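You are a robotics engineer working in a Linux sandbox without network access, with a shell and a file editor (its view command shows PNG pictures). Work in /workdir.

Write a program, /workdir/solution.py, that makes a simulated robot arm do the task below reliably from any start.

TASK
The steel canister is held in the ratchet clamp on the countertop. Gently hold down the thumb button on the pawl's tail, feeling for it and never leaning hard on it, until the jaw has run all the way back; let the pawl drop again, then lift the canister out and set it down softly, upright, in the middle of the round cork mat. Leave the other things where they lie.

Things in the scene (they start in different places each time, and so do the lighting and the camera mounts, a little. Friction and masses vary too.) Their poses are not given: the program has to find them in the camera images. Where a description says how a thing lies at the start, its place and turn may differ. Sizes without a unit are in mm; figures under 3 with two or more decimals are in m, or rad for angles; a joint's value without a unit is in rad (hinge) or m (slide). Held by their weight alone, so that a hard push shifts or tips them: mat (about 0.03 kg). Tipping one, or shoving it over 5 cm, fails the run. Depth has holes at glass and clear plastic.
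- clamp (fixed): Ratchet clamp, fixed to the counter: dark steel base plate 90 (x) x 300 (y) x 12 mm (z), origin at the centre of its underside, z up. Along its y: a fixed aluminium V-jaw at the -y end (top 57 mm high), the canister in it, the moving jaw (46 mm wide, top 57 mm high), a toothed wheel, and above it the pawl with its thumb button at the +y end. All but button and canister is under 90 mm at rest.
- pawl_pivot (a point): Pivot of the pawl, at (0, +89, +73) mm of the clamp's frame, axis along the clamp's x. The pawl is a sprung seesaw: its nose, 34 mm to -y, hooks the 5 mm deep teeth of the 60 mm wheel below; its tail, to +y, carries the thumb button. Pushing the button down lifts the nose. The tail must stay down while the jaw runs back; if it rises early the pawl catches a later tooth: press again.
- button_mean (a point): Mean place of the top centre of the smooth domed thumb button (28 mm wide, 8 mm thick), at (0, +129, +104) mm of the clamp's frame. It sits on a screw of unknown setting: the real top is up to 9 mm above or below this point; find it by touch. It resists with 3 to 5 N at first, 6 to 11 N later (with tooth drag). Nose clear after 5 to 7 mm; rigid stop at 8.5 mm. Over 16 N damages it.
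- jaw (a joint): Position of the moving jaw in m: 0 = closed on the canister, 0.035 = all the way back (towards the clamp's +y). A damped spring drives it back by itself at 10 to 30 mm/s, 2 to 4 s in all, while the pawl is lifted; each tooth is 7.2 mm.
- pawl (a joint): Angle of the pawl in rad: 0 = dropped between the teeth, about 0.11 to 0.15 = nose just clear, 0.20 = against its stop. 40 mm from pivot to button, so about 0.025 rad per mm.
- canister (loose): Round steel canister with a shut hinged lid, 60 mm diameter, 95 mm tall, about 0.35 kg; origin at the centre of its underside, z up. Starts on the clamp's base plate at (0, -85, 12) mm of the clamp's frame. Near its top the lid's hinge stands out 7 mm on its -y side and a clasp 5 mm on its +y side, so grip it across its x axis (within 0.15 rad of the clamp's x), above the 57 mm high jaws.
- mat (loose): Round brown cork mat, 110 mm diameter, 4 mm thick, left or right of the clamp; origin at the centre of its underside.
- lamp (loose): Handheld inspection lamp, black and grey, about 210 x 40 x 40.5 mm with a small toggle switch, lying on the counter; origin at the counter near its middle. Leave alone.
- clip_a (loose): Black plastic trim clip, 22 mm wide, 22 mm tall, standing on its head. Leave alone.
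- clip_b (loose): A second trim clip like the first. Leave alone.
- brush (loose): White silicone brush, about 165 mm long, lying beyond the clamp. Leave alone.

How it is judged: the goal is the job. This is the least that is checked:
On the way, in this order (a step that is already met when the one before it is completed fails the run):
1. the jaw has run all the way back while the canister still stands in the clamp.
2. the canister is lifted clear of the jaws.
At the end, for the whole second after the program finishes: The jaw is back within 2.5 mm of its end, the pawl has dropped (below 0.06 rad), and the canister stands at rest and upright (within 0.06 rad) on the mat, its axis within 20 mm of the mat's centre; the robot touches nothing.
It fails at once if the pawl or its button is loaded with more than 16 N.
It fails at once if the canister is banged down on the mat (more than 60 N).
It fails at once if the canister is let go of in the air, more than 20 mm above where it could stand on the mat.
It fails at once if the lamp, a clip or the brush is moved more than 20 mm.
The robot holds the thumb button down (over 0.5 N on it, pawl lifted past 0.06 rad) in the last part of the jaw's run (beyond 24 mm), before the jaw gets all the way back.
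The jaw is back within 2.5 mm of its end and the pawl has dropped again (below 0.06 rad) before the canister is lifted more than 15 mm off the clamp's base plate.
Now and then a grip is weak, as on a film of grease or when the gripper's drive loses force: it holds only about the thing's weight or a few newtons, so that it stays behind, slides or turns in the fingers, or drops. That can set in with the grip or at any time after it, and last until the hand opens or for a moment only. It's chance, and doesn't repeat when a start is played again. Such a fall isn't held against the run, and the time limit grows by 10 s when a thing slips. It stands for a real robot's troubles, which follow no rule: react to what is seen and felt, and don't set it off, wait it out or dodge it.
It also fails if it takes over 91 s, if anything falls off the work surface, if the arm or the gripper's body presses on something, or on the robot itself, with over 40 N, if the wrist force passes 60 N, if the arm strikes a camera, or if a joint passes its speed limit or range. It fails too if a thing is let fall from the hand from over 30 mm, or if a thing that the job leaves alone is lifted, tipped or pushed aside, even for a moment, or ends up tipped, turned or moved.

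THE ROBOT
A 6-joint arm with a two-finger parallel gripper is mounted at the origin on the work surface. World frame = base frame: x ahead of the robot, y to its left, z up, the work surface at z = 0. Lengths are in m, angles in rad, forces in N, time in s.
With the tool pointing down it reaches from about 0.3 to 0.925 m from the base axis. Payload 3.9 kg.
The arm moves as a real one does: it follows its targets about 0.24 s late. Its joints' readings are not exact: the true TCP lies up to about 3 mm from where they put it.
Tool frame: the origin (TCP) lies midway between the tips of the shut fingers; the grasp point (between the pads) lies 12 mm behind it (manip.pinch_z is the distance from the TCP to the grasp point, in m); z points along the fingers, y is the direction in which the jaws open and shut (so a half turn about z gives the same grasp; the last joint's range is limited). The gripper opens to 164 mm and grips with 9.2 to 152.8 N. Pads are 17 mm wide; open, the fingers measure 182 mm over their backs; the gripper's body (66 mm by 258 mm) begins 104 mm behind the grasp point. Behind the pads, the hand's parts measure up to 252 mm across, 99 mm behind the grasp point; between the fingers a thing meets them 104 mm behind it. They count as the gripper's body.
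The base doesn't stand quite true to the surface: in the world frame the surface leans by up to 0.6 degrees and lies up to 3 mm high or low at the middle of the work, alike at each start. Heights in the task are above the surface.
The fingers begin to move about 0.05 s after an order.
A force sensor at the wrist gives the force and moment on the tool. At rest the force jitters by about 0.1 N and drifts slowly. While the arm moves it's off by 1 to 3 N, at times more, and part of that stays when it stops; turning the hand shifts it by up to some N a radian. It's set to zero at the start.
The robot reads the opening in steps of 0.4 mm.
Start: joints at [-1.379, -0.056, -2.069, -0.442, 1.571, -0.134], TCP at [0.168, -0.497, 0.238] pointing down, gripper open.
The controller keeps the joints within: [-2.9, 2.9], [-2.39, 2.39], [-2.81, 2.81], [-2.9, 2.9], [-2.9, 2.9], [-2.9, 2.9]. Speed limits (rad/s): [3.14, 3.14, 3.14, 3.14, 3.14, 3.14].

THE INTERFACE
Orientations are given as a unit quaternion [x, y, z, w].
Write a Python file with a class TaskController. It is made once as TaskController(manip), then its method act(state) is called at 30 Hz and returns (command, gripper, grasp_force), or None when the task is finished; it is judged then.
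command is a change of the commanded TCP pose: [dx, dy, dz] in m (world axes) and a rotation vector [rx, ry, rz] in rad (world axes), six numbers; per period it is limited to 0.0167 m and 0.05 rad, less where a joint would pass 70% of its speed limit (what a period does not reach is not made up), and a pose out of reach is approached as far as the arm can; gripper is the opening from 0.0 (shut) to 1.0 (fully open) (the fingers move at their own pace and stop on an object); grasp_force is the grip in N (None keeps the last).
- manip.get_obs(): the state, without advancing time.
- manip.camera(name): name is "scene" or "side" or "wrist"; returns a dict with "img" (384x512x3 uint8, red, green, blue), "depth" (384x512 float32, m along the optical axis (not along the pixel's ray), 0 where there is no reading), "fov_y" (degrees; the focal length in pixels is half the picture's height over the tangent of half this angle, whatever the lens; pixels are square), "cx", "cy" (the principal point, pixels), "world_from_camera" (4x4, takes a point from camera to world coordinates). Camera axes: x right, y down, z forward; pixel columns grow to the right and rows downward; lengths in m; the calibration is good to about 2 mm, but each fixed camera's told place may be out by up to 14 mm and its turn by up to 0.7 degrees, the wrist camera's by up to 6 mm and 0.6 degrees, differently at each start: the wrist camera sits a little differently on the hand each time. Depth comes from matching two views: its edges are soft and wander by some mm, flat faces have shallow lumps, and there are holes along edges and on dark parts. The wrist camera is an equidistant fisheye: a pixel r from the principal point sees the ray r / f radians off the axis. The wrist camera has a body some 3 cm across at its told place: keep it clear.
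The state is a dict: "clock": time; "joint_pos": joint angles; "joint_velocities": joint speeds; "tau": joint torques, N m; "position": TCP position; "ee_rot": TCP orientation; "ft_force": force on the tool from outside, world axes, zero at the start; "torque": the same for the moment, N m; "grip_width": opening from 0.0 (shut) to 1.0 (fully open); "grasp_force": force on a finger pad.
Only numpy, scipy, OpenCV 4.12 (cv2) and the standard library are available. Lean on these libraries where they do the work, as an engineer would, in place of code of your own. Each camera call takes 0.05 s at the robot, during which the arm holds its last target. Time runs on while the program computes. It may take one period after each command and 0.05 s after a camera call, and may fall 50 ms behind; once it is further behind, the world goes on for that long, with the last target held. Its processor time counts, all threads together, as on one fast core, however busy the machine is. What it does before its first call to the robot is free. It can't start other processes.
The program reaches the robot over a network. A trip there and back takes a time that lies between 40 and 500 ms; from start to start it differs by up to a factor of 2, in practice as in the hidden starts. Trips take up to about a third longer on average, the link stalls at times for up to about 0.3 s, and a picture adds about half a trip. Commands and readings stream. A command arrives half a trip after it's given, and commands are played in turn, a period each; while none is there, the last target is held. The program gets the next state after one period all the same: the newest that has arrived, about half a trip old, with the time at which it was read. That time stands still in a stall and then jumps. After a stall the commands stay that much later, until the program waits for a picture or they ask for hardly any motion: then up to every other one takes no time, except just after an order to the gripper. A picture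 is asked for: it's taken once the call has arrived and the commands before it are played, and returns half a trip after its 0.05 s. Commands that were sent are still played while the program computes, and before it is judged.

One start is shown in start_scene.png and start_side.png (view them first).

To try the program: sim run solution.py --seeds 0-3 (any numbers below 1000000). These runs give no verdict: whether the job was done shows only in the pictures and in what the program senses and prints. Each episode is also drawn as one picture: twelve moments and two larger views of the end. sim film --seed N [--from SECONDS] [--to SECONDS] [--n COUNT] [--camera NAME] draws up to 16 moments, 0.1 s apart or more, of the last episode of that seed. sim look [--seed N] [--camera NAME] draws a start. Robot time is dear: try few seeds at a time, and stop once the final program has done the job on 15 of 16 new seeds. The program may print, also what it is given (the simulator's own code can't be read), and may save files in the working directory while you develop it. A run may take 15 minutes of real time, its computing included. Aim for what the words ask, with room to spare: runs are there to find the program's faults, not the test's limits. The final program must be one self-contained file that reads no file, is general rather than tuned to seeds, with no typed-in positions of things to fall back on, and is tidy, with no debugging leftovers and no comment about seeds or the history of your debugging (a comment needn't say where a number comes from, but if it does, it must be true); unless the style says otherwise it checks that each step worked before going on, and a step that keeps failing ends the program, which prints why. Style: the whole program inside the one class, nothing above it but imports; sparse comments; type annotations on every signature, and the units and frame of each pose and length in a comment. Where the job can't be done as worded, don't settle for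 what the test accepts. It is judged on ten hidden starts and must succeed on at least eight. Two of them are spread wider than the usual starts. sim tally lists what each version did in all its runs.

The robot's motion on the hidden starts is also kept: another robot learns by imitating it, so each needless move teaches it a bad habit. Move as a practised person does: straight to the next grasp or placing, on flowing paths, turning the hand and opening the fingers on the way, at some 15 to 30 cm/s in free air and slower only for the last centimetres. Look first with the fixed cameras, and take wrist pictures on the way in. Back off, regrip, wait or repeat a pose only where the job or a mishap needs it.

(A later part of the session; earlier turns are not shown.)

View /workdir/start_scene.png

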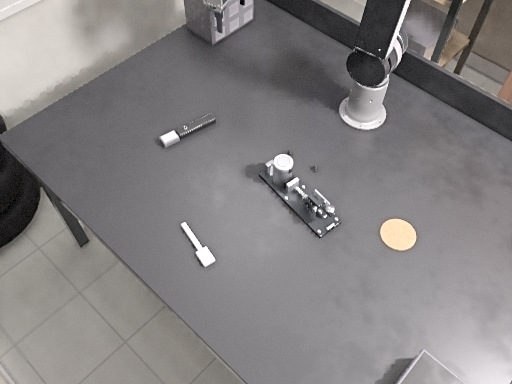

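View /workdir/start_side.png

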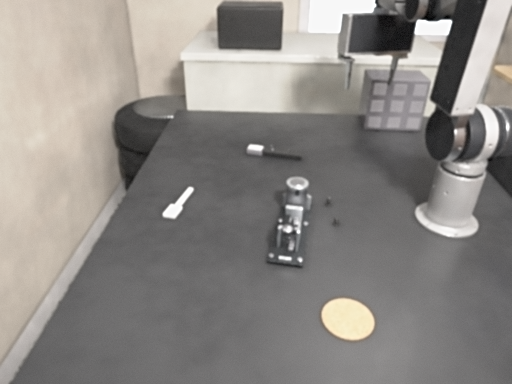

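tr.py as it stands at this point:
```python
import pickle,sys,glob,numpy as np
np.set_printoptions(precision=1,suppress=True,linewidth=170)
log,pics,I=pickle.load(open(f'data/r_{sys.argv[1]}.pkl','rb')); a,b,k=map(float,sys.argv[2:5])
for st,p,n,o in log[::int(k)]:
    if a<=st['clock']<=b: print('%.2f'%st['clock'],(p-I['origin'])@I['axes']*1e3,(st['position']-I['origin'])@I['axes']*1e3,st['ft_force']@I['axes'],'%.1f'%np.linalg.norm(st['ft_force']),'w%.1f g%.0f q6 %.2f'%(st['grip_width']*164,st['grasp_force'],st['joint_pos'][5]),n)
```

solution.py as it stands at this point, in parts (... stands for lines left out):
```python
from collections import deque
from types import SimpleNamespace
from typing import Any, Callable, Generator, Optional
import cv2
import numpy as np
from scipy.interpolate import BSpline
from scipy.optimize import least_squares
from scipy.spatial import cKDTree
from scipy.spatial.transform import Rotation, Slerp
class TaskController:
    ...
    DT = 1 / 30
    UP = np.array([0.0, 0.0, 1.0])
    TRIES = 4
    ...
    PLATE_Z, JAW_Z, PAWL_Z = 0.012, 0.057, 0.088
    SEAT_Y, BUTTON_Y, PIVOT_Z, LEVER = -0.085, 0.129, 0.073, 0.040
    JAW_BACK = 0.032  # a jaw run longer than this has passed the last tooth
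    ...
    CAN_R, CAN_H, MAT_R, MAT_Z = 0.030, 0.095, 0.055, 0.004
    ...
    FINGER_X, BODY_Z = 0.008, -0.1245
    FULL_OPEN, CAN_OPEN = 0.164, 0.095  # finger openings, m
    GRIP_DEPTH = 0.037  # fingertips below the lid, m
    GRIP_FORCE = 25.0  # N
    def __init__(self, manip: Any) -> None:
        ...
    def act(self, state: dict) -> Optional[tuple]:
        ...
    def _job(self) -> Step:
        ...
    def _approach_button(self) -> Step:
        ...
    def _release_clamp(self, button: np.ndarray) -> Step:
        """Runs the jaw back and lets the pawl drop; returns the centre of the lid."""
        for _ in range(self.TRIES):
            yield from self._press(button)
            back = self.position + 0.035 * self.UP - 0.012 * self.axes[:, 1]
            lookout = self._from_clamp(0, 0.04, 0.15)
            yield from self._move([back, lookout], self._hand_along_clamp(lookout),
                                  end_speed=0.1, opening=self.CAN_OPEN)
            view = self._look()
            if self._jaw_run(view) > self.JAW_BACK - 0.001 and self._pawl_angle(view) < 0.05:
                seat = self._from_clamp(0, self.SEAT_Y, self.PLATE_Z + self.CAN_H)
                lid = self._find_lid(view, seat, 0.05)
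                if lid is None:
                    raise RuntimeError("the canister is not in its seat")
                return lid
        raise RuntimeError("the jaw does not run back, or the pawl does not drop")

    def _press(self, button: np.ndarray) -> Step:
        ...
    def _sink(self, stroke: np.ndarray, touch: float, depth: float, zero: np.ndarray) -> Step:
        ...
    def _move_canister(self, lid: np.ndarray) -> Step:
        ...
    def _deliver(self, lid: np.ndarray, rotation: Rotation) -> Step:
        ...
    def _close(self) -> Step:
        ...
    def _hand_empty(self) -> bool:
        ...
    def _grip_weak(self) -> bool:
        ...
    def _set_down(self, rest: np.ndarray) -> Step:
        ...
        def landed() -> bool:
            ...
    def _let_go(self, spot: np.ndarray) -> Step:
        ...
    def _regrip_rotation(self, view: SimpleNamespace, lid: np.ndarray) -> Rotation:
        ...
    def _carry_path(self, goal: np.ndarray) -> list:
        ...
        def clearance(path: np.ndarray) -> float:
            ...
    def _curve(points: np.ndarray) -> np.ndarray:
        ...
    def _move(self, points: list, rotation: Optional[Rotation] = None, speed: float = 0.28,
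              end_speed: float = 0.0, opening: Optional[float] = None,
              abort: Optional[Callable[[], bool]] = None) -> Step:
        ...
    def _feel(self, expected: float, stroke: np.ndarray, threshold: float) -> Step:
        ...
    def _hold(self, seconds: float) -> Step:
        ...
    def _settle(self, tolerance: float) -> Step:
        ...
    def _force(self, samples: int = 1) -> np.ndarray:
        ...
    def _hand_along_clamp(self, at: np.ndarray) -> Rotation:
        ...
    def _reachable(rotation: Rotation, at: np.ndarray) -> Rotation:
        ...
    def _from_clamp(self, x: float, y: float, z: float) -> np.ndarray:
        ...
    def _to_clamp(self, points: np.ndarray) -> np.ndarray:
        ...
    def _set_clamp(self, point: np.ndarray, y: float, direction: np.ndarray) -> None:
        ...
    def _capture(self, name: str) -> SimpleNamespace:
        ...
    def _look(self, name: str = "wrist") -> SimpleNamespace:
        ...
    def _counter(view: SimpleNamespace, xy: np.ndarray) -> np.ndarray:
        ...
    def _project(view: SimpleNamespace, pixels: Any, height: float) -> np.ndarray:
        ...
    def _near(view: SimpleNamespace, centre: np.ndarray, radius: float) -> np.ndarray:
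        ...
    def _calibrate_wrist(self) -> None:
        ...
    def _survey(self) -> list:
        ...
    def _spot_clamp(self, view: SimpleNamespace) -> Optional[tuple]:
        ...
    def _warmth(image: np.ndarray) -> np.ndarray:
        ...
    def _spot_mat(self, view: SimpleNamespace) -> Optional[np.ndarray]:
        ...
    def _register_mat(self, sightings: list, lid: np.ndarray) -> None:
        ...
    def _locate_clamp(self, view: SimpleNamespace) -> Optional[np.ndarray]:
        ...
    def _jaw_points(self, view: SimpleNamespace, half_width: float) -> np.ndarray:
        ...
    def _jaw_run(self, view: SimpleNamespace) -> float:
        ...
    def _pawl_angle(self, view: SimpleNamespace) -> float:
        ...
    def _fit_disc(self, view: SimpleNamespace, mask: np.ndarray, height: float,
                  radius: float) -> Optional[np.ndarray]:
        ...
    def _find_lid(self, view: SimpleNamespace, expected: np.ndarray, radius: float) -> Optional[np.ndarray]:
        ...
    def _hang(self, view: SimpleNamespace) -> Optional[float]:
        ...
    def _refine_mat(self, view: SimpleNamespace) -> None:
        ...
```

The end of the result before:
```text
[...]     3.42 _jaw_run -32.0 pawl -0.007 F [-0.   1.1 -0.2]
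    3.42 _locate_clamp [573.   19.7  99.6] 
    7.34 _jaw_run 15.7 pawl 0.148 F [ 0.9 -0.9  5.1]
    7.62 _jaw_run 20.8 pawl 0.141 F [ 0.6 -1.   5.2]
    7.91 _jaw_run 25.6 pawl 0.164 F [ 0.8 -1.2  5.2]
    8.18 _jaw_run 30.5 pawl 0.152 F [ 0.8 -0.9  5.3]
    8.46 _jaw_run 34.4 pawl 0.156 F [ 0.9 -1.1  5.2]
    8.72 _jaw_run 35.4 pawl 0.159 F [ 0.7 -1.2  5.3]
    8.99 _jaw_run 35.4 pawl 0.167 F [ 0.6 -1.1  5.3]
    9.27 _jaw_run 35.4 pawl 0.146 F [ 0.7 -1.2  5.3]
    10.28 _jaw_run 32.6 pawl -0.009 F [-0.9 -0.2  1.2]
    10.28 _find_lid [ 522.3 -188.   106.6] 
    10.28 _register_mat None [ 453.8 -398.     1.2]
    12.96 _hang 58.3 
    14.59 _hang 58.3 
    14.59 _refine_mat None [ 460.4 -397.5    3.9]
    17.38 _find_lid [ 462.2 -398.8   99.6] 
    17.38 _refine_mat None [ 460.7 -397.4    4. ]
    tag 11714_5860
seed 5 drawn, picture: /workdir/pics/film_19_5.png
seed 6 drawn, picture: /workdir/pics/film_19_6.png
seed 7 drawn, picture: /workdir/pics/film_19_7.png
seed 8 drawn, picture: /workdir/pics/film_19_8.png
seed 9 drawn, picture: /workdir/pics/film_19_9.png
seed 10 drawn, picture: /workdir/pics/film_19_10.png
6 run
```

```bash
cd /workdir; cat > sm.py <<'E'
import pickle,sys,glob,os,numpy as np
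np.set_printoptions(precision=1,suppress=True,linewidth=170)
for f in sorted(glob.glob('data/r_*'),key=os.path.getmtime)[-int(sys.argv[1]):]:
    log,pics,I=pickle.load(open(f,'rb')); pk={}
    for st,p,n,o in log:
        k=next((x for x in ('_press','_set_down','_let_go','_deliver') if x in n),'other'); F=np.linalg.norm(st['ft_force'])
        if F>pk.get(k,(0,))[0]: pk[k]=(round(F,1),round(st['clock'],2))
    Q=np.array([(st['position']-I['origin'])@I['axes'] for st,p,n,o in log if '_deliver' in n and st['grasp_force']>5])
    cl=np.hypot(Q[:,0],Q[:,1]-np.clip(Q[:,1],.05,.13)).min() if len(Q) else 0
    out=Q[np.hypot(Q[:,0],Q[:,1]+.083)>.006][0] if len(Q) else 0
    print(f[7:-4],{k:(float(a),b) for k,(a,b) in pk.items()},'clear %.0f'%(cl*1e3),'exit z',out*1e3,'q6 %.2f'%max(st['joint_pos'][5] for st,*_ in log))
E
python3 sm.py 6; python3 tr.py 12063_5777 15 17.3 2;python3 tr.py 12063_5777 11.7 13 2
```

```text
11785_5667 {'other': (5.6, 9.42), '_press': (9.3, 6.71), '_deliver': (16.4, 12.22), '_set_down': (4.3, 15.08), '_let_go': (15.1, 16.82)} clear 82 exit z [ -4.  -78.2 129.3] q6 2.15
11605_5631 {'other': (5.0, 9.06), '_press': (8.0, 6.34), '_deliver': (25.9, 11.66), '_set_down': (5.0, 14.43), '_let_go': (11.7, 16.06)} clear 134 exit z [ -1.4 -89.3 128.5] q6 1.83
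11719_5749 {'other': (5.4, 9.41), '_press': (8.1, 6.71), '_deliver': (29.2, 12.16), '_set_down': (4.9, 15.89), '_let_go': (11.4, 17.0)} clear 82 exit z [ -5.  -78.  129.3] q6 2.24
12063_5777 {'other': (5.7, 9.38), '_press': (8.9, 6.15), '_deliver': (20.3, 12.45), '_set_down': (5.0, 15.97), '_let_go': (16.9, 17.04)} clear 81 exit z [ -4.5 -77.3 129.3] q6 1.70
11714_5860 {'other': (5.4, 9.64), '_press': (8.7, 6.47), '_deliver': (12.8, 12.43), '_set_down': (5.5, 14.85), '_let_go': (12.0, 16.62)} clear 132 exit z [ -2.1 -91.5 129.1] q6 1.78
11710_5851 {'other': (5.3, 9.48), '_press': (9.0, 6.83), '_deliver': (15.9, 12.13), '_set_down': (3.8, 15.26), '_let_go': (9.3, 16.78)} clear 80 exit z [ -5.4 -75.5 129. ] q6 1.75
15.32 [-46.8 269.   94.5] [-49.9 262.2 103.3] [ 0.5  1.5 -4.7] 5.0 w59.7 g25 q6 1.67 _move_canister/_deliver/_set_down/_move
15.38 [-46.1 271.4  89. ] [-49.  264.2 101. ] [ 0.5  1.1 -4.5] 4.6 w59.7 g25 q6 1.68 _move_canister/_deliver/_set_down/_move
15.45 [-45.5 273.5  82.7] [-48.4 265.5  99.7] [ 0.   0.8 -3.4] 3.5 w59.7 g25 q6 1.68 _move_canister/_deliver/_set_down/_move
15.51 [-45.1 275.   76.2] [-47.9 266.2  98.8] [-0.2  0.7 -2.8] 2.9 w59.7 g25 q6 1.68 _move_canister/_deliver/_set_down/_move
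15.58 [-44.9 275.7  70.5] [-46.8 267.5  97.2] [-0.4  0.9 -2.9] 3.0 w59.7 g25 q6 1.68 _move_canister/_deliver/_set_down/_move
15.65 [-44.8 275.9  66.8] [-45.4 269.   94.6] [ 1.4  0.5 -2.3] 2.8 w59.7 g25 q6 1.69 _move_canister/_deliver/_set_down/_move
15.70 [-44.8 275.9  65.7] [-45.1 270.3  91.4] [ 0.9 -0.4 -2.4] 2.6 w59.7 g25 q6 1.69 _move_canister/_deliver/_set_down/_move
15.78 [-44.8 275.9  65.7] [-44.7 272.1  85.5] [ 0.9 -0.6 -4.5] 4.6 w59.7 g25 q6 1.69 _move_canister/_deliver/_set_down/_feel
15.84 [-44.8 275.9  65.7] [-44.5 273.4  80. ] [-0.2 -0.2 -4.1] 4.1 w59.7 g25 q6 1.70 _move_canister/_deliver/_set_down/_feel
15.92 [-44.8 275.9  65.7] [-44.4 274.3  74.7] [ 0.8  0.3 -3.9] 4.0 w59.7 g25 q6 1.70 _move_canister/_deliver/_set_down/_feel
15.97 [-44.8 275.9  65.7] [-44.5 274.8  71.6] [ 0. -0. -5.] 5.0 w59.7 g25 q6 1.70 _move_canister/_deliver/_set_down/_feel
16.05 [-44.8 275.9  65.5] [-44.6 275.1  69.1] [ 0.   0.4 -4.1] 4.1 w59.7 g25 q6 1.70 _move_canister/_deliver/_set_down/_feel
16.10 [-44.8 275.9  65. ] [-44.6 275.3  68.2] [-0.3  0.5 -4.1] 4.1 w59.7 g25 q6 1.70 _move_canister/_deliver/_set_down/_feel
16.18 [-44.8 275.9  64.5] [-44.6 275.3  67.4] [ 0.   0.2 -3.7] 3.7 w59.7 g25 q6 1.70 _move_canister/_deliver/_set_down/_feel
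16.24 [-44.8 275.9  64.1] [-44.6 275.4  66.9] [-0.2 -0.1 -3.4] 3.4 w59.7 g25 q6 1.70 _move_canister/_deliver/_set_down/_feel
16.32 [-44.8 275.9  63.6] [-44.6 275.4  66.6] [-0.2  0.  -3.4] 3.4 w59.7 g25 q6 1.70 _move_canister/_deliver/_set_down/_feel
16.38 [-44.8 275.9  63.1] [-44.6 275.5  66.2] [-0.1  0.5 -3.3] 3.3 w59.7 g25 q6 1.70 _move_canister/_deliver/_set_down/_feel
16.44 [-44.8 275.9  62.7] [-44.7 275.5  65.8] [-0.1  0.4 -3.3] 3.3 w59.7 g25 q6 1.70 _move_canister/_deliver/_set_down/_feel
16.52 [-44.8 275.9  62.2] [-44.7 275.5  65.3] [-0.1  0.5 -3.4] 3.4 w59.7 g25 q6 1.70 _move_canister/_deliver/_set_down/_feel
16.58 [-44.8 275.9  61.7] [-44.8 275.5  64.8] [-0.1  0.2 -3.4] 3.4 w59.7 g25 q6 1.70 _move_canister/_deliver/_set_down/_feel
16.64 [-44.8 275.9  61.3] [-44.8 275.5  64.4] [ 0.2  0.6 -3.7] 3.7 w59.7 g25 q6 1.70 _move_canister/_deliver/_set_down/_feel
16.72 [-44.8 275.9  60.8] [-44.9 275.5  63.8] [ 0.3  0.5 -3.3] 3.4 w59.7 g25 q6 1.70 _move_canister/_deliver/_set_down/_feel
16.77 [-44.8 275.9  60.3] [-44.8 275.4  63.5] [ 0.1  0.8 -3.3] 3.4 w59.7 g25 q6 1.70 _move_canister/_deliver/_set_down/_feel
16.84 [-44.8 275.9  59.9] [-44.8 275.5  63. ] [-0.1  0.3 -3.5] 3.5 w59.7 g25 q6 1.70 _move_canister/_deliver/_set_down/_feel
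16.92 [-44.8 275.9  62.1] [-44.7 275.5  62.6] [-2.1  0.7  2.6] 3.4 w59.7 g25 q6 1.70 _move_canister/_let_go/_hold
16.98 [-44.8 275.9  62.1] [-44.3 275.6  62.5] [-4.  -0.   8.4] 9.3 w59.7 g25 q6 1.70 _move_canister/_let_go/_hold
17.04 [-44.8 275.9  62.1] [-43.8 275.6  62.5] [-6.2 -0.3 15.8] 16.9 w59.7 g25 q6 1.70 _move_canister/_let_go/_hold
17.11 [-44.8 275.9  63.4] [-43.8 275.6  62.1] [ 0.2  1.  -0.2] 1.0 w62.1 g0 q6 1.70 _move_canister/_let_go/_move
17.18 [-44.8 275.9  68.1] [-44.1 275.6  61.8] [0.4 1.  0.5] 1.2 w70.0 g0 q6 1.70 _move_canister/_let_go/_move
17.25 [-44.8 275.9  75.4] [-44.8 275.5  61.6] [ 0.1  0.3 -0. ] 0.4 w80.4 g0 q6 1.70 _move_canister/_let_go/_move
11.72 [  1.  -84.6  72.5] [  1.5 -84.9  87.1] [-0.   0.6 -0.6] 0.8 w95.1 g0 q6 1.00 _move_canister/_deliver/_settle
11.78 [  1.  -84.6  72.5] [  1.4 -85.1  82.3] [ 0.1 -0.  -0.3] 0.4 w95.1 g0 q6 1.00 _move_canister/_deliver/_settle
11.85 [  1.  -84.6  72.5] [  1.2 -85.2  78.2] [ 0.1  0.4 -0.4] 0.6 w95.1 g0 q6 1.00 _move_canister/_deliver/_settle
11.90 [  1.  -84.6  72.5] [  1.2 -85.2  76.5] [-0.2  0.3 -0.3] 0.5 w95.1 g0 q6 1.00 _move_canister/_deliver/_settle
11.98 [  1.  -84.6  72.5] [  1.2 -85.2  74.8] [ 0.5  0.4 -0. ] 0.7 w95.1 g0 q6 1.00 _move_canister/_deliver/_close
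12.05 [  1.  -84.6  72.5] [  1.2 -85.2  74.1] [ 0.2  0.1 -0.5] 0.5 w95.1 g0 q6 1.00 _move_canister/_deliver/_close
12.11 [  1.  -84.6  72.5] [  1.2 -85.2  73.8] [-0.   0.4 -0. ] 0.4 w95.1 g0 q6 1.00 _move_canister/_deliver/_close
12.18 [  1.  -84.6  72.5] [  1.1 -85.2  73.5] [-0.3  0.3  0. ] 0.4 w93.5 g0 q6 1.00 _move_canister/_deliver/_close
12.25 [  1.  -84.6  72.5] [  1.1 -85.2  73.3] [ 0.1  0.  -0. ] 0.1 w84.7 g0 q6 1.00 _move_canister/_deliver/_close
12.32 [  1.  -84.6  72.5] [  1.2 -85.2  73.2] [0.1 0.5 0.1] 0.5 w75.2 g0 q6 1.00 _move_canister/_deliver/_close
12.38 [  1.  -84.6  72.5] [  1.1 -85.2  73.1] [0.2 0.1 0.3] 0.4 w66.8 g0 q6 1.00 _move_canister/_deliver/_close
12.45 [  1.  -84.6  73.8] [  1.  -85.1  73.1] [-9.8  6.4 16.6] 20.3 w59.7 g25 q6 1.00 _move_canister/_deliver/_move
12.52 [  1.  -84.3  78.5] [  1.  -85.   73.1] [-9.7  6.9 16.1] 20.0 w59.7 g25 q6 1.00 _move_canister/_deliver/_move
12.58 [  1.  -83.9  85.8] [  1. -85.  73.] [-9.8  6.8 16. ] 20.0 w59.7 g25 q6 1.00 _move_canister/_deliver/_move
12.64 [  1.  -83.4  95.4] [  1. -85.  73.] [-9.6  6.9 16. ] 19.9 w59.7 g25 q6 1.00 _move_canister/_deliver/_move
12.72 [  1.  -82.9 105.4] [  0.7 -84.9  73.2] [ 0.5 -0.1 -3.8] 3.8 w59.7 g25 q6 1.00 _move_canister/_deliver/_move
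12.78 [  1.  -82.4 114.7] [ -0.4 -84.1  74.1] [-0.1  0.9 -5.7] 5.8 w59.7 g25 q6 1.00 _move_canister/_deliver/_move
12.84 [  1. -82. 122.] [ -0.6 -83.9  77.4] [ 0.3  0.4 -5. ] 5.0 w59.7 g25 q6 1.00 _move_canister/_deliver/_move
12.90 [  1.  -81.7 127.2] [ -0.3 -84.1  82.8] [ 1.4 -0.  -5.1] 5.3 w59.7 g25 q6 1.00 _move_canister/_deliver/_move
12.97 [  0.  -80.8 129. ] [  0.  -84.1  91.5] [ 0.6 -0.4 -4.5] 4.5 w59.7 g25 q6 1.00 _move_canister/_deliver/_move
```

```bash
cd /workdir; cat > g.py <<'E'
import pickle,sys,glob,os,numpy as np,cv2
from solution import TaskController as T
np.set_printoptions(precision=1,suppress=True,linewidth=170)
ims=[]
for f in sorted(glob.glob('data/r_*'),key=os.path.getmtime)[-int(sys.argv[1]):]:
    log,pics,I=pickle.load(open(f,'rb'))
    i=next(i for i,l in enumerate(log) if '_deliver' in l[2] and l[0]['grasp_force']>8); st=log[i+2][0]
    class M:
        def camera(s,n): return s.c
    m=M(); t=T(m); t.camera_error=I['err']; t.camera_from_tool=I['cft']; t.origin=I['origin']; t.axes=I['axes']
    m.c=[c for n,c,s in pics if s['clock']<st['clock']][-1]; v=t._look()
    Q=t._to_clamp(v.points[abs(v.height-.107)<.003]); Q=Q[(abs(Q[:,1]+.085)<.045)&(abs(Q[:,0])<.05)]
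    V=t._to_clamp(v.points[abs(v.height-.057)<.003]); V=V[(abs(V[:,1]+.01)<.02)&(abs(V[:,0])<.05)]
    print(f[7:-4],(st['position']-I['origin'])@I['axes']*1e3,st['ft_force']@I['axes'],'lid',Q.mean(0)*1e3,'jaw %.1f'%(V[:,0].mean()*1e3),I['err']*1e3,'tool',t._to_clamp(v.tool[:3,3])*1e3)
    ims.append(cv2.resize(m.c['img'][:256,200:320,::-1],None,fx=2,fy=2))
cv2.imwrite('a.png',np.hstack(ims))
E
python3 g.py 8
```

View /workdir/a.png

```text
Traceback (most recent call last):
  File "/workdir/g.py", line 7, in <module>
    i=next(i for i,l in enumerate(log) if '_deliver' in l[2] and l[0]['grasp_force']>8); st=log[i+2][0]
StopIteration
```

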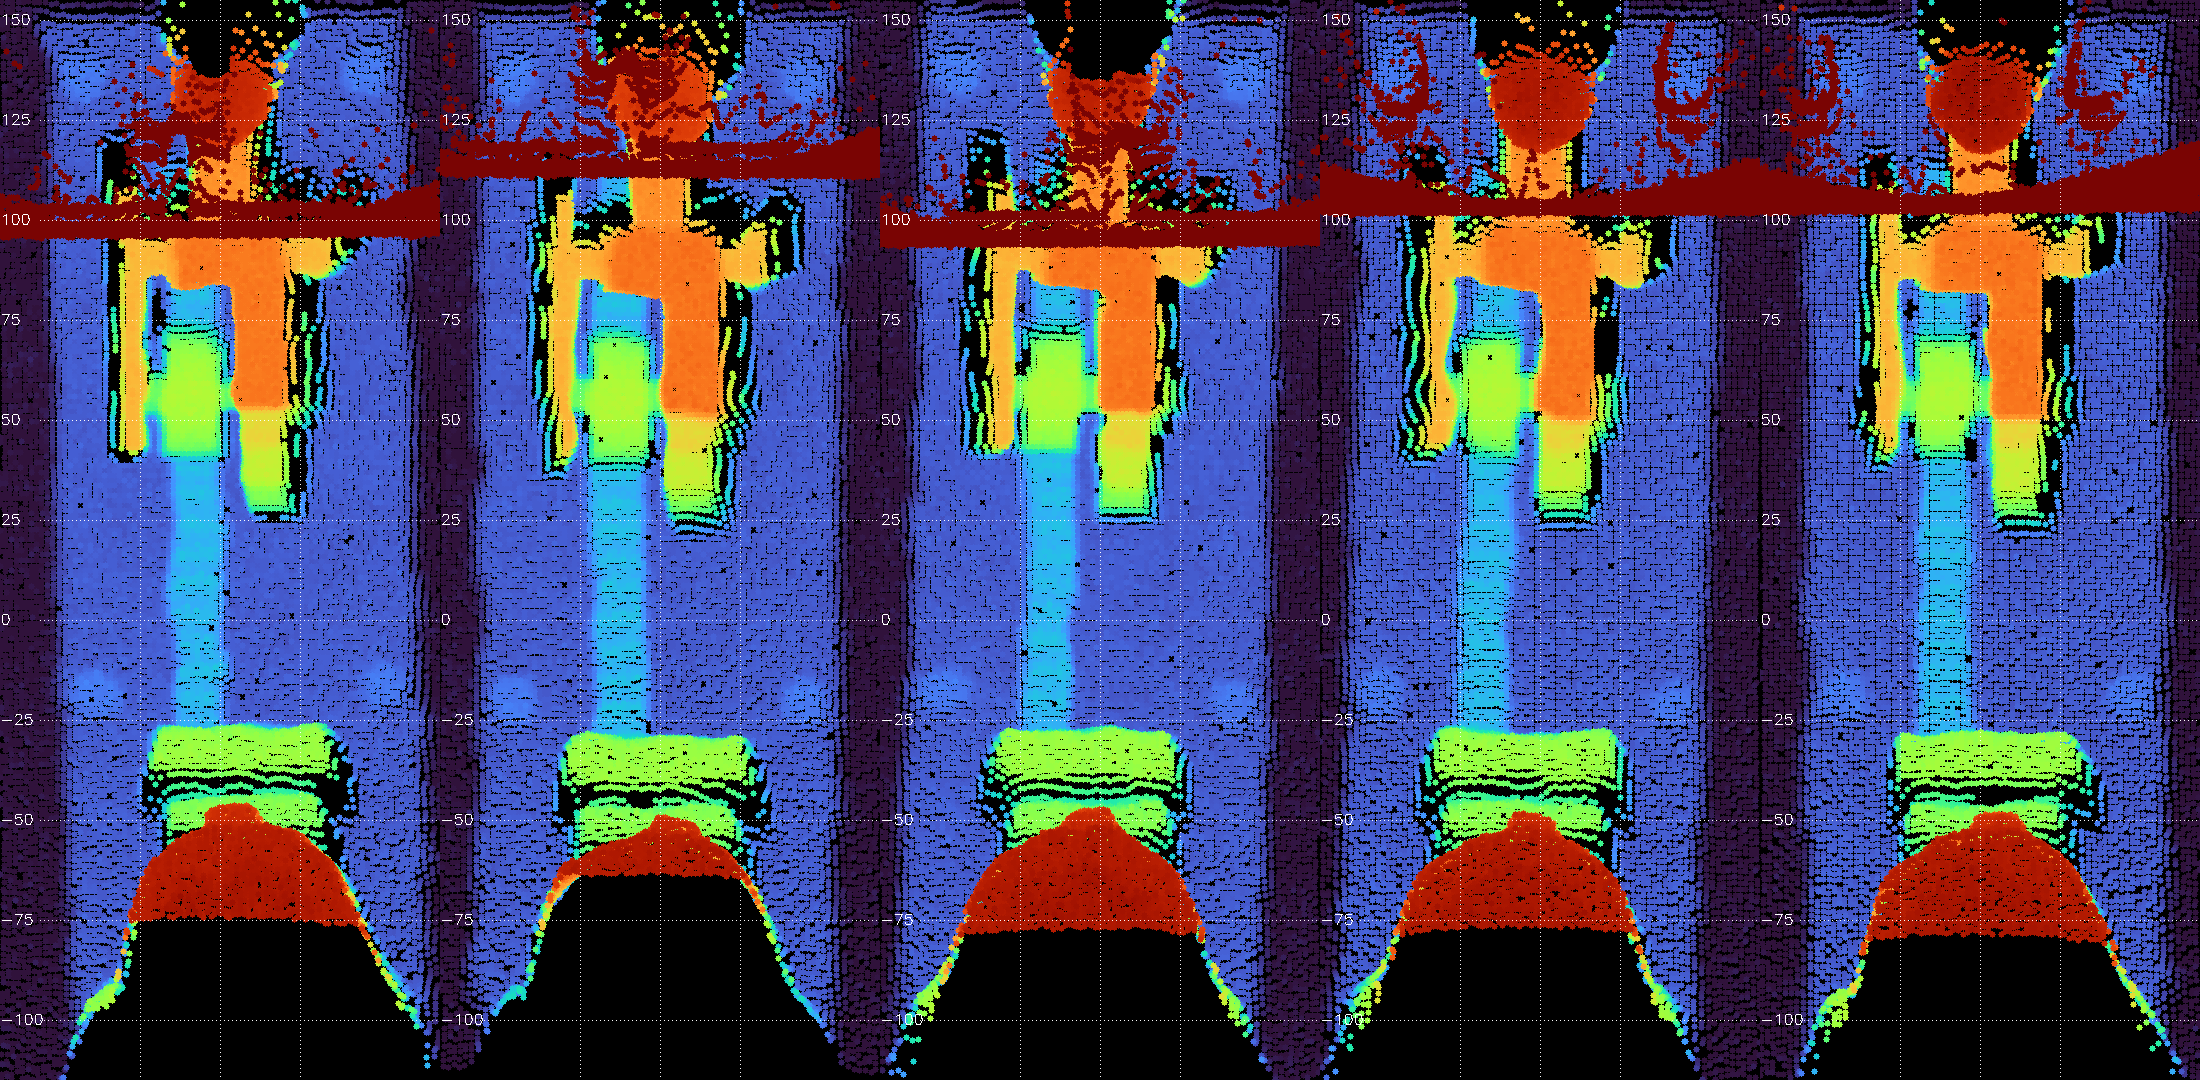

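```bash
cd /workdir; python3 g.py 6
```

```text
11785_5667 [ -0.1 -85.2  73.8] [-7.2  3.1 11.5] lid [ -0.2 -84.5 110.2] jaw -0.6 [4.  3.6 1.4] tool [  0.5  69.6 138.3]
11605_5631 [ -0.9 -85.7  72.7] [-2.3  1.5  2.6] lid [ -0.8 -85.2 109.2] jaw -0.1 [-1.1  0.7 -2.3] tool [  1.2  72.3 143.2]
11719_5749 [ -1.1 -85.3  73.1] [-4.4  1.7  5.3] lid [ -0.9 -84.7 109.6] jaw -0.3 [-1.   3.8 -5. ] tool [  1.5  72.7 142.6]
12063_5777 [  1.  -85.   73.1] [-9.7  6.9 16.1] lid [  0.9 -84.  109.4] jaw 1.1 [-1.6  0.3 -2.2] tool [ -0.2  71.3 137. ]
11714_5860 [ -1.5 -84.9  72.8] [-0.7 -0.   0.8] lid [ -1.6 -84.3 109.5] jaw -1.7 [-3.5 -1.9  1.5] tool [  0.4  68.9 140.5]
11710_5851 [  0.2 -84.4  73.8] [-8.4  5.8 12.1] lid [  0.4 -83.4 110.2] jaw -0.0 [ 0.6  4.5 -3. ] tool [  0.1  71.7 136.3]
```

```bash
cd /workdir; cat >> g.py <<'E'
for f in sorted(glob.glob('data/r_*'),key=os.path.getmtime)[-int(sys.argv[1]):]:
    log,pics,I=pickle.load(open(f,'rb')); t.camera_error=I['err']; t.camera_from_tool=I['cft']; o=[]
    for n,c,s in pics[3:]:
        m.c=c; v=t._look(); L=((v.points[v.depth>0]-v.tool[:3,3])@v.tool[:3,:3])*1e3
        if s['grasp_force']>15:
            Q=L[(abs(L[:,2]+37)<3)&(L[:,0]>14)&(L[:,0]<26)&(abs(L[:,1])<30)]; o.append(('lid',round(Q[:,1].mean(),1)))
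        elif s['grip_width']>.2:
            F=L[(abs(L[:,2]+30)<15)&(abs(L[:,0])<25)&(abs(L[:,1])<70)]; o.append(('f',round((np.percentile(F[F[:,1]>0,1],25)+np.percentile(F[F[:,1]<0,1],75))/2,1)))
    print([(a,float(b)) for a,b in o])
E
python3 g.py 6 | tail -6
```

```text
[('f', -0.2), ('lid', -0.2), ('lid', -0.1), ('f', 0.2)]
[('f', -0.0), ('lid', -0.1), ('lid', 0.0), ('f', 0.0)]
[('f', -0.1), ('lid', -0.3), ('lid', -0.4), ('f', -0.2)]
[('f', -0.0), ('lid', -0.2), ('lid', -0.2), ('f', -0.0)]
[('f', 0.2), ('lid', -0.5), ('lid', -0.5), ('f', -0.0)]
[('f', 0.1), ('lid', 0.4), ('lid', -0.0), ('f', -0.0)]
```

```bash
cd /workdir; sed -i 's/self._jaw_run(view) > self.JAW_BACK - 0.001 and/self._jaw_run(view) > self.JAW_BACK - 0.002 and/' solution.py
cat > drop_tail.py <<'E'

_Dbg=TaskController
class TaskController(_Dbg):
    t0=None; n=0
    def act(s,st):
        if s.t0 is None and st['grasp_force']>20: s.t0=st['clock']
        r=super().act(st)
        if r is not None and s.t0 is not None and st['clock']>s.t0+DELAY and s.n<LEN:
            s.n+=1; return r[0],0.0625/.164,r[2]
        return r
E
mk(){ (cat solution.py dbg_tail.py; echo "QUIET=('_spot_clamp','_spot_mat','_jaw_run','_calibrate_wrist'); DELAY=$2; LEN=$3"; cat drop_tail.py) > $1; }
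mk d1.py 0.3 3; mk d2.py 1.5 7; mk d3.py 1.9 7
sim run d1.py --seeds 5; sim run d2.py --seeds 6-7; sim run d3.py --seeds 8
```

```text
seed 5: ran (24.77 s)
  peaks (forces smoothed over 0.04 s; joint_speed as a share of its limit): {'wrist_N': 14.17, 'joint_speed': 0.25}
  printed:
    3.55 _locate_clamp [590.8  89.6  93.3] 
    10.14 _find_lid [ 558.5 -122.   105.6] 
    10.14 _register_mat None [453.5 276.7  -0.7]
    12.75 _hang 91.0 
    13.37 _find_lid [ 559.1 -119.1  105.2] 
    13.37 _refine_mat None [453.5 276.7  -2.9]
    The canister is not in the middle of the mat: gripping it again.
    15.57 _hang 92.4 
    16.29 _find_lid [ 559.3 -118.9  105.2] 
    16.29 _refine_mat None [453.5 276.7  -2.9]
    The canister is not in the middle of the mat: gripping it again.
    18.50 _hang 58.3 
    20.61 _hang 58.3 
    20.61 _refine_mat None [455.1 284.7  -2.2]
    23.25 _find_lid [456.5 285.   94.1] 
    23.25 _refine_mat None [455.3 287.2  -2.1]
    tag 11785_5667
seed 5 drawn, picture: /workdir/pics/film_20_5.png
1 run
seed 6: ran (16.91 s)
  peaks (forces smoothed over 0.04 s; joint_speed as a share of its limit): {'wrist_N': 12.07, 'joint_speed': 0.25}
  printed:
    3.59 _locate_clamp [566.  130.  103.3] 
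    10.08 _find_lid [547.7 -83.6 105.5] 
    10.08 _register_mat None [ 4.242e+02  3.607e+02 -1.000e-01]
    12.72 _hang 57.8 
    15.20 _find_lid None 
    15.40 _find_lid None 
    Stopped: the canister has fallen over or is out of sight
    tag 11719_5749
seed 7: ran (16.79 s)
  peaks (forces smoothed over 0.04 s; joint_speed as a share of its limit): {'wrist_N': 10.19, 'joint_speed': 0.24}
  printed:
    3.64 _locate_clamp [642.8  97.2 104.6] 
    9.62 _find_lid [ 603.3 -114.   104.4] 
    9.62 _register_mat None [ 520.  -418.7   -0.9]
    12.22 _hang 57.1 
    15.08 _find_lid None 
    15.22 _find_lid None 
    Stopped: the canister has fallen over or is out of sight
    tag 11605_5631
seed 6 drawn, picture: /workdir/pics/film_22_6.png
seed 7 drawn, picture: /workdir/pics/film_22_7.png
2 run
seed 8: ran (22.5 s)
  peaks (forces smoothed over 0.04 s; joint_speed as a share of its limit): {'wrist_N': 19.52, 'joint_speed': 0.23}
  printed:
    3.38 _locate_clamp [480.3  78.8  95. ] 
    10.05 _find_lid [ 523.6 -130.4  106.2] 
    10.05 _register_mat None [406.6 205.2   0.7]
    12.97 _hang 91.4 
    13.63 _find_lid [ 523.3 -131.3  105.9] 
    13.63 _refine_mat None [ 4.066e+02  2.052e+02 -4.000e-01]
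    The canister is not in the middle of the mat: gripping it again.
    15.99 _hang 58.2 
    18.08 _hang 58.1 
    18.08 _refine_mat None [407.3 213.9  -0.5]
    20.96 _find_lid [408.4 214.2  95.5] 
    20.96 _refine_mat None [ 4.070e+02  2.137e+02 -4.000e-01]
    tag 12063_5777
seed 8 drawn, picture: /workdir/pics/film_23_8.png
1 run
```

```bash
cd /workdir; python3 tr.py 12063_5777 12.3 15.9 2 | cut -c1-150; echo; python3 tr.py 11785_5667 14.9 16.6 2 | cut -c1-150
```

View /workdir/pics/film_22_6.png

View /workdir/pics/film_22_7.png

```text
12.32 [  1.  -84.6  72.5] [  1.2 -85.2  73.2] [0.1 0.5 0.1] 0.5 w75.2 g0 q6 1.00 _move_canister/_deliver/_close
12.38 [  1.  -84.6  72.5] [  1.1 -85.2  73.1] [0.2 0.1 0.3] 0.4 w66.8 g0 q6 1.00 _move_canister/_deliver/_close
12.45 [  1.  -84.6  73.8] [  1.  -85.1  73.1] [-9.8  6.4 16.6] 20.3 w59.7 g25 q6 1.00 _move_canister/_deliver/_move
12.52 [  1.  -84.3  78.5] [  1.  -85.   73.1] [-9.7  6.9 16.1] 20.0 w59.7 g25 q6 1.00 _move_canister/_deliver/_move
12.58 [  1.  -83.9  85.8] [  1. -85.  73.] [-9.8  6.8 16. ] 20.0 w59.7 g25 q6 1.00 _move_canister/_deliver/_move
12.64 [  1.  -83.4  95.4] [  1. -85.  73.] [-0.   0.3 -0.2] 0.3 w59.7 g18 q6 1.00 _move_canister/_deliver/_move
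12.72 [  1.  -82.9 105.4] [  0.7 -84.9  73.1] [ 1.2  0.1 -2. ] 2.4 w59.7 g17 q6 1.00 _move_canister/_deliver/_move
12.78 [  1.  -82.4 114.7] [ -0.2 -84.3  74.4] [ 0.7  1.1 -3.3] 3.5 w59.7 g17 q6 1.00 _move_canister/_deliver/_move
12.84 [  1. -82. 122.] [ -0.3 -84.2  77.8] [ 0.  -0.1 -2.5] 2.5 w59.7 g17 q6 1.00 _move_canister/_deliver/_move
12.90 [  1.  -81.7 127.2] [ -0.2 -84.3  83.1] [ 0.9  0.1 -3.2] 3.3 w59.7 g17 q6 1.00 _move_canister/_deliver/_move
12.97 [  1.  -82.  127.7] [  0.1 -84.2  91.7] [ 0.3 -0.4 -2.6] 2.6 w59.7 g17 q6 1.00 _move_canister/_deliver/_set_down/_move
13.26 [  1.  -82.  123.4] [  0.9 -83.1 122.2] [0.5 0.6 0.3] 0.9 w9.9 g0 q6 1.00 _move_canister/_let_go/_move
13.32 [  1.  -82.  129.4] [  0.9 -82.8 125.2] [0.2 1.1 0.9] 1.4 w2.4 g0 q6 1.00 _move_canister/_let_go/_move
13.40 [  1.  -82.  137.3] [  0.8 -82.6 126.9] [-0.4  0.4  0.9] 1.1 w2.0 g0 q6 1.00 _move_canister/_let_go/_move
13.45 [  1.  -82.  143.7] [  0.9 -82.5 126.9] [-0.   0.6 -0.3] 0.6 w6.8 g0 q6 1.00 _move_canister/_let_go/_move
13.53 [  1. -82. 148.] [  1.  -82.6 126.8] [ 1.  -0.4 -0.4] 1.1 w18.3 g0 q6 1.00 _move_canister/_let_go/_move
13.59 [  1. -82. 150.] [  0.7 -82.3 127.7] [ 0.3  0.6 -1.3] 1.5 w26.7 g0 q6 1.00 _move_canister/_let_go/_move
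13.87 [  0.8 -83.8 148.4] [  1.3 -82.6 145.3] [0.1 0.3 0.9] 0.9 w67.6 g0 q6 1.00 _move_canister/_deliver/_move
13.92 [  0.7 -84.6 142.4] [  1.2 -82.6 147.1] [0.8 0.9 0.5] 1.3 w75.2 g0 q6 1.00 _move_canister/_deliver/_move
13.99 [  0.6 -85.  133.8] [  1.2 -82.5 148.7] [ 0.4  0.7 -0.1] 0.8 w86.3 g0 q6 1.00 _move_canister/_deliver/_move
14.06 [  0.6 -85.3 122.4] [  1.1 -82.5 149.4] [0.1 0.9 0.3] 0.9 w92.7 g0 q6 1.00 _move_canister/_deliver/_move
14.12 [  0.5 -85.4 109.4] [  1.2 -82.8 149.3] [-0.7  1.3  0.2] 1.5 w94.3 g0 q6 1.00 _move_canister/_deliver/_move
14.18 [  0.5 -85.4  98.1] [  1.9 -83.7 148.1] [0.6 0.2 2. ] 2.1 w94.7 g0 q6 1.00 _move_canister/_deliver/_move
14.27 [  0.5 -85.4  88.7] [  2.1 -84.7 142.3] [0.4 0.6 1.4] 1.5 w95.1 g0 q6 1.00 _move_canister/_deliver/_move
14.33 [  0.5 -85.4  81.4] [  1.9 -85.2 134.3] [0.7 0.6 1.9] 2.1 w95.1 g0 q6 1.00 _move_canister/_deliver/_move
14.39 [  0.5 -85.4  76. ] [  1.9 -85.6 125.9] [1.  0.1 0.7] 1.2 w95.1 g0 q6 1.00 _move_canister/_deliver/_move
14.47 [  0.5 -85.4  72.8] [  1.8 -85.9 114.2] [ 0.9  0.9 -0.2] 1.3 w95.1 g0 q6 1.00 _move_canister/_deliver/_move
14.53 [  0.5 -85.4  72.2] [  1.7 -85.9 105.4] [ 0.9  0.8 -0.6] 1.3 w94.7 g0 q6 1.00 _move_canister/_deliver/_settle
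14.59 [  0.5 -85.4  72.2] [  1.6 -85.9  96.2] [ 0.8  1.  -0.3] 1.3 w89.1 g0 q6 1.00 _move_canister/_deliver/_settle
14.67 [  0.5 -85.4  72.2] [  1.4 -85.9  87.7] [-0.2  0.3 -0.8] 0.9 w78.8 g0 q6 1.00 _move_canister/_deliver/_settle
14.72 [  0.5 -85.4  72.2] [  1.3 -85.8  82.7] [ 0.6  0.3 -1.7] 1.8 w70.4 g0 q6 1.00 _move_canister/_deliver/_settle
14.75 [  0.5 -85.4  72.2] [  1.2 -85.8  80.9] [ 0.4  0.7 -1.6] 1.8 w67.2 g0 q6 1.00 _move_canister/_deliver/_settle
14.87 [  0.5 -85.4  72.2] [  0.9 -85.8  76. ] [-0.2  0.6 -1.3] 1.4 w78.8 g0 q6 1.00 _move_canister/_deliver/_settle
14.93 [  0.5 -85.4  72.2] [  0.9 -85.8  74.8] [ 0.1  0.3 -0.3] 0.4 w86.7 g0 q6 1.00 _move_canister/_deliver/_close
14.99 [  0.5 -85.4  72.2] [  0.9 -85.9  74.1] [-0.2  0.9  0. ] 0.9 w93.1 g0 q6 1.00 _move_canister/_deliver/_close
15.06 [  0.5 -85.4  72.2] [  0.8 -85.9  73.5] [-0.2  0.5 -0. ] 0.6 w94.7 g0 q6 1.00 _move_canister/_deliver/_close
15.13 [  0.5 -85.4  72.2] [  0.7 -85.9  73.3] [0.1 0.4 0.1] 0.4 w95.1 g0 q6 1.00 _move_canister/_deliver/_close
15.19 [  0.5 -85.4  72.2] [  0.7 -85.9  73.1] [-0.1  0.4  0.1] 0.4 w90.7 g0 q6 1.00 _move_canister/_deliver/_close
15.26 [  0.5 -85.4  72.2] [  0.7 -85.9  73. ] [0.3 0.3 0.3] 0.5 w82.4 g0 q6 1.00 _move_canister/_deliver/_close
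15.33 [  0.5 -85.4  72.2] [  0.6 -85.9  72.9] [-0.2  0.4  0.2] 0.5 w71.6 g0 q6 1.00 _move_canister/_deliver/_close
15.40 [  0.5 -85.4  72.2] [  0.6 -85.9  72.8] [-0.   0.5  0.1] 0.5 w61.7 g0 q6 1.00 _move_canister/_deliver/_close
15.47 [  0.5 -85.3  75.5] [  0.6 -85.9  72.8] [0.2 0.5 0.8] 1.0 w59.7 g25 q6 1.00 _move_canister/_deliver/_move
15.53 [  0.5 -84.9  81.5] [  0.6 -85.9  72.8] [0.2 0.7 1.1] 1.3 w59.7 g25 q6 1.00 _move_canister/_deliver/_move
15.60 [  0.5 -84.5  90.1] [  0.6 -85.9  72.8] [-0.3  1.   2. ] 2.2 w59.7 g25 q6 1.00 _move_canister/_deliver/_move
15.66 [  0.5 -84.  100.1] [  0.6 -85.9  72.8] [-0.4  1.1  2.2] 2.5 w59.7 g25 q6 1.00 _move_canister/_deliver/_move
15.72 [  0.5 -83.4 110. ] [  0.5 -85.8  72.8] [ 1.2 -0.6 -2.2] 2.5 w59.7 g25 q6 1.00 _move_canister/_deliver/_move
15.79 [  0.5 -83.  118.3] [ -0.7 -85.1  73.3] [-0.3  0.3 -5.1] 5.2 w59.7 g25 q6 1.00 _move_canister/_deliver/_move
15.86 [  0.5 -82.7 124.7] [ -1.3 -84.7  76.4] [-0.  -0.2 -5.4] 5.4 w59.7 g25 q6 1.00 _move_canister/_deliver/_move

14.91 [  0.  -82.2  73. ] [  0.3 -82.6  73.8] [ 0.2 -0.1  0.4] 0.5 w77.6 g0 q6 1.39 _move_canister/_deliver/_close
14.97 [  0.  -82.2  73. ] [  0.2 -82.6  73.6] [ 0.3 -0.1  0.6] 0.7 w68.0 g0 q6 1.39 _move_canister/_deliver/_close
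15.04 [  0.  -82.1  74.3] [  0.2 -82.6  73.6] [ 1.  -0.4 -0.3] 1.1 w59.7 g25 q6 1.39 _move_canister/_deliver/_move
15.11 [  0.  -81.8  79. ] [  0.2 -82.5  73.6] [-0.8 -0.2  1.8] 2.0 w59.7 g25 q6 1.39 _move_canister/_deliver/_move
15.18 [  0.  -81.5  86.3] [  0.3 -82.6  73.6] [-0.9 -0.1  2.2] 2.3 w59.7 g25 q6 1.39 _move_canister/_deliver/_move
15.24 [  0.  -80.9  95.9] [  0.3 -82.5  73.6] [-0.3 -0.2  1.3] 1.4 w59.7 g19 q6 1.39 _move_canister/_deliver/_move
15.26 [  0.  -80.4 105.9] [  0.2 -82.6  73.6] [ 0.7 -0.6  0.2] 0.9 w59.7 g12 q6 1.39 _move_canister/_deliver/_move
15.26 [  0.  -79.9 115.1] [  0.2 -82.6  73.6] [ 0.7 -0.6  0.2] 0.9 w59.7 g12 q6 1.39 _move_canister/_deliver/_move
15.45 [  0.  -79.5 122.3] [ -1.  -81.9  80.6] [-0.1 -0.3 -0.6] 0.6 w59.7 g7 q6 1.39 _move_canister/_deliver/_move
15.51 [  0.  -79.3 127.4] [ -0.5 -81.8  84.5] [ 0.2 -0.1 -1.7] 1.8 w59.7 g7 q6 1.39 _move_canister/_deliver/_move
15.57 [  0.  -79.6 127.7] [ -0.4 -81.6  88.9] [-0.3  0.1 -2.5] 2.5 w59.7 g7 q6 1.39 _move_canister/_deliver/_set_down/_move
15.92 [  0.  -79.6 123.2] [  0.6 -80.  122.5] [-0.6 -0.3  0.9] 1.1 w11.1 g0 q6 1.39 _move_canister/_let_go/_move
15.99 [  0.  -79.6 129.2] [  0.4 -79.8 125.7] [ 0.3 -0.4  0.5] 0.7 w2.4 g0 q6 1.39 _move_canister/_let_go/_move
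16.06 [  0.  -79.6 137.1] [  0.3 -79.7 127.1] [ 0.1 -0.4  1.4] 1.5 w2.8 g0 q6 1.39 _move_canister/_let_go/_move
16.12 [  0.  -79.6 143.6] [  0.4 -79.8 126.9] [ 0.2 -0.5  0.2] 0.6 w9.2 g0 q6 1.39 _move_canister/_let_go/_move
16.18 [  0.  -79.6 147.9] [  0.5 -79.8 126.9] [ 1.2 -0.5 -0.3] 1.3 w18.3 g0 q6 1.39 _move_canister/_let_go/_move
16.25 [  0.  -79.6 150. ] [ -0.2 -79.7 127.9] [ 0.2 -0.6 -1.9] 2.0 w28.2 g0 q6 1.39 _move_canister/_let_go/_move
16.50 [  0.1 -80.9 148.3] [  0.4 -79.8 144.6] [0.7 0.  0.9] 1.1 w65.2 g0 q6 1.39 _move_canister/_deliver/_move
16.57 [  0.1 -81.3 142.3] [  0.4 -79.8 147.3] [ 0.8  0.5 -0.4] 1.1 w76.4 g0 q6 1.39 _move_canister/_deliver/_move
```

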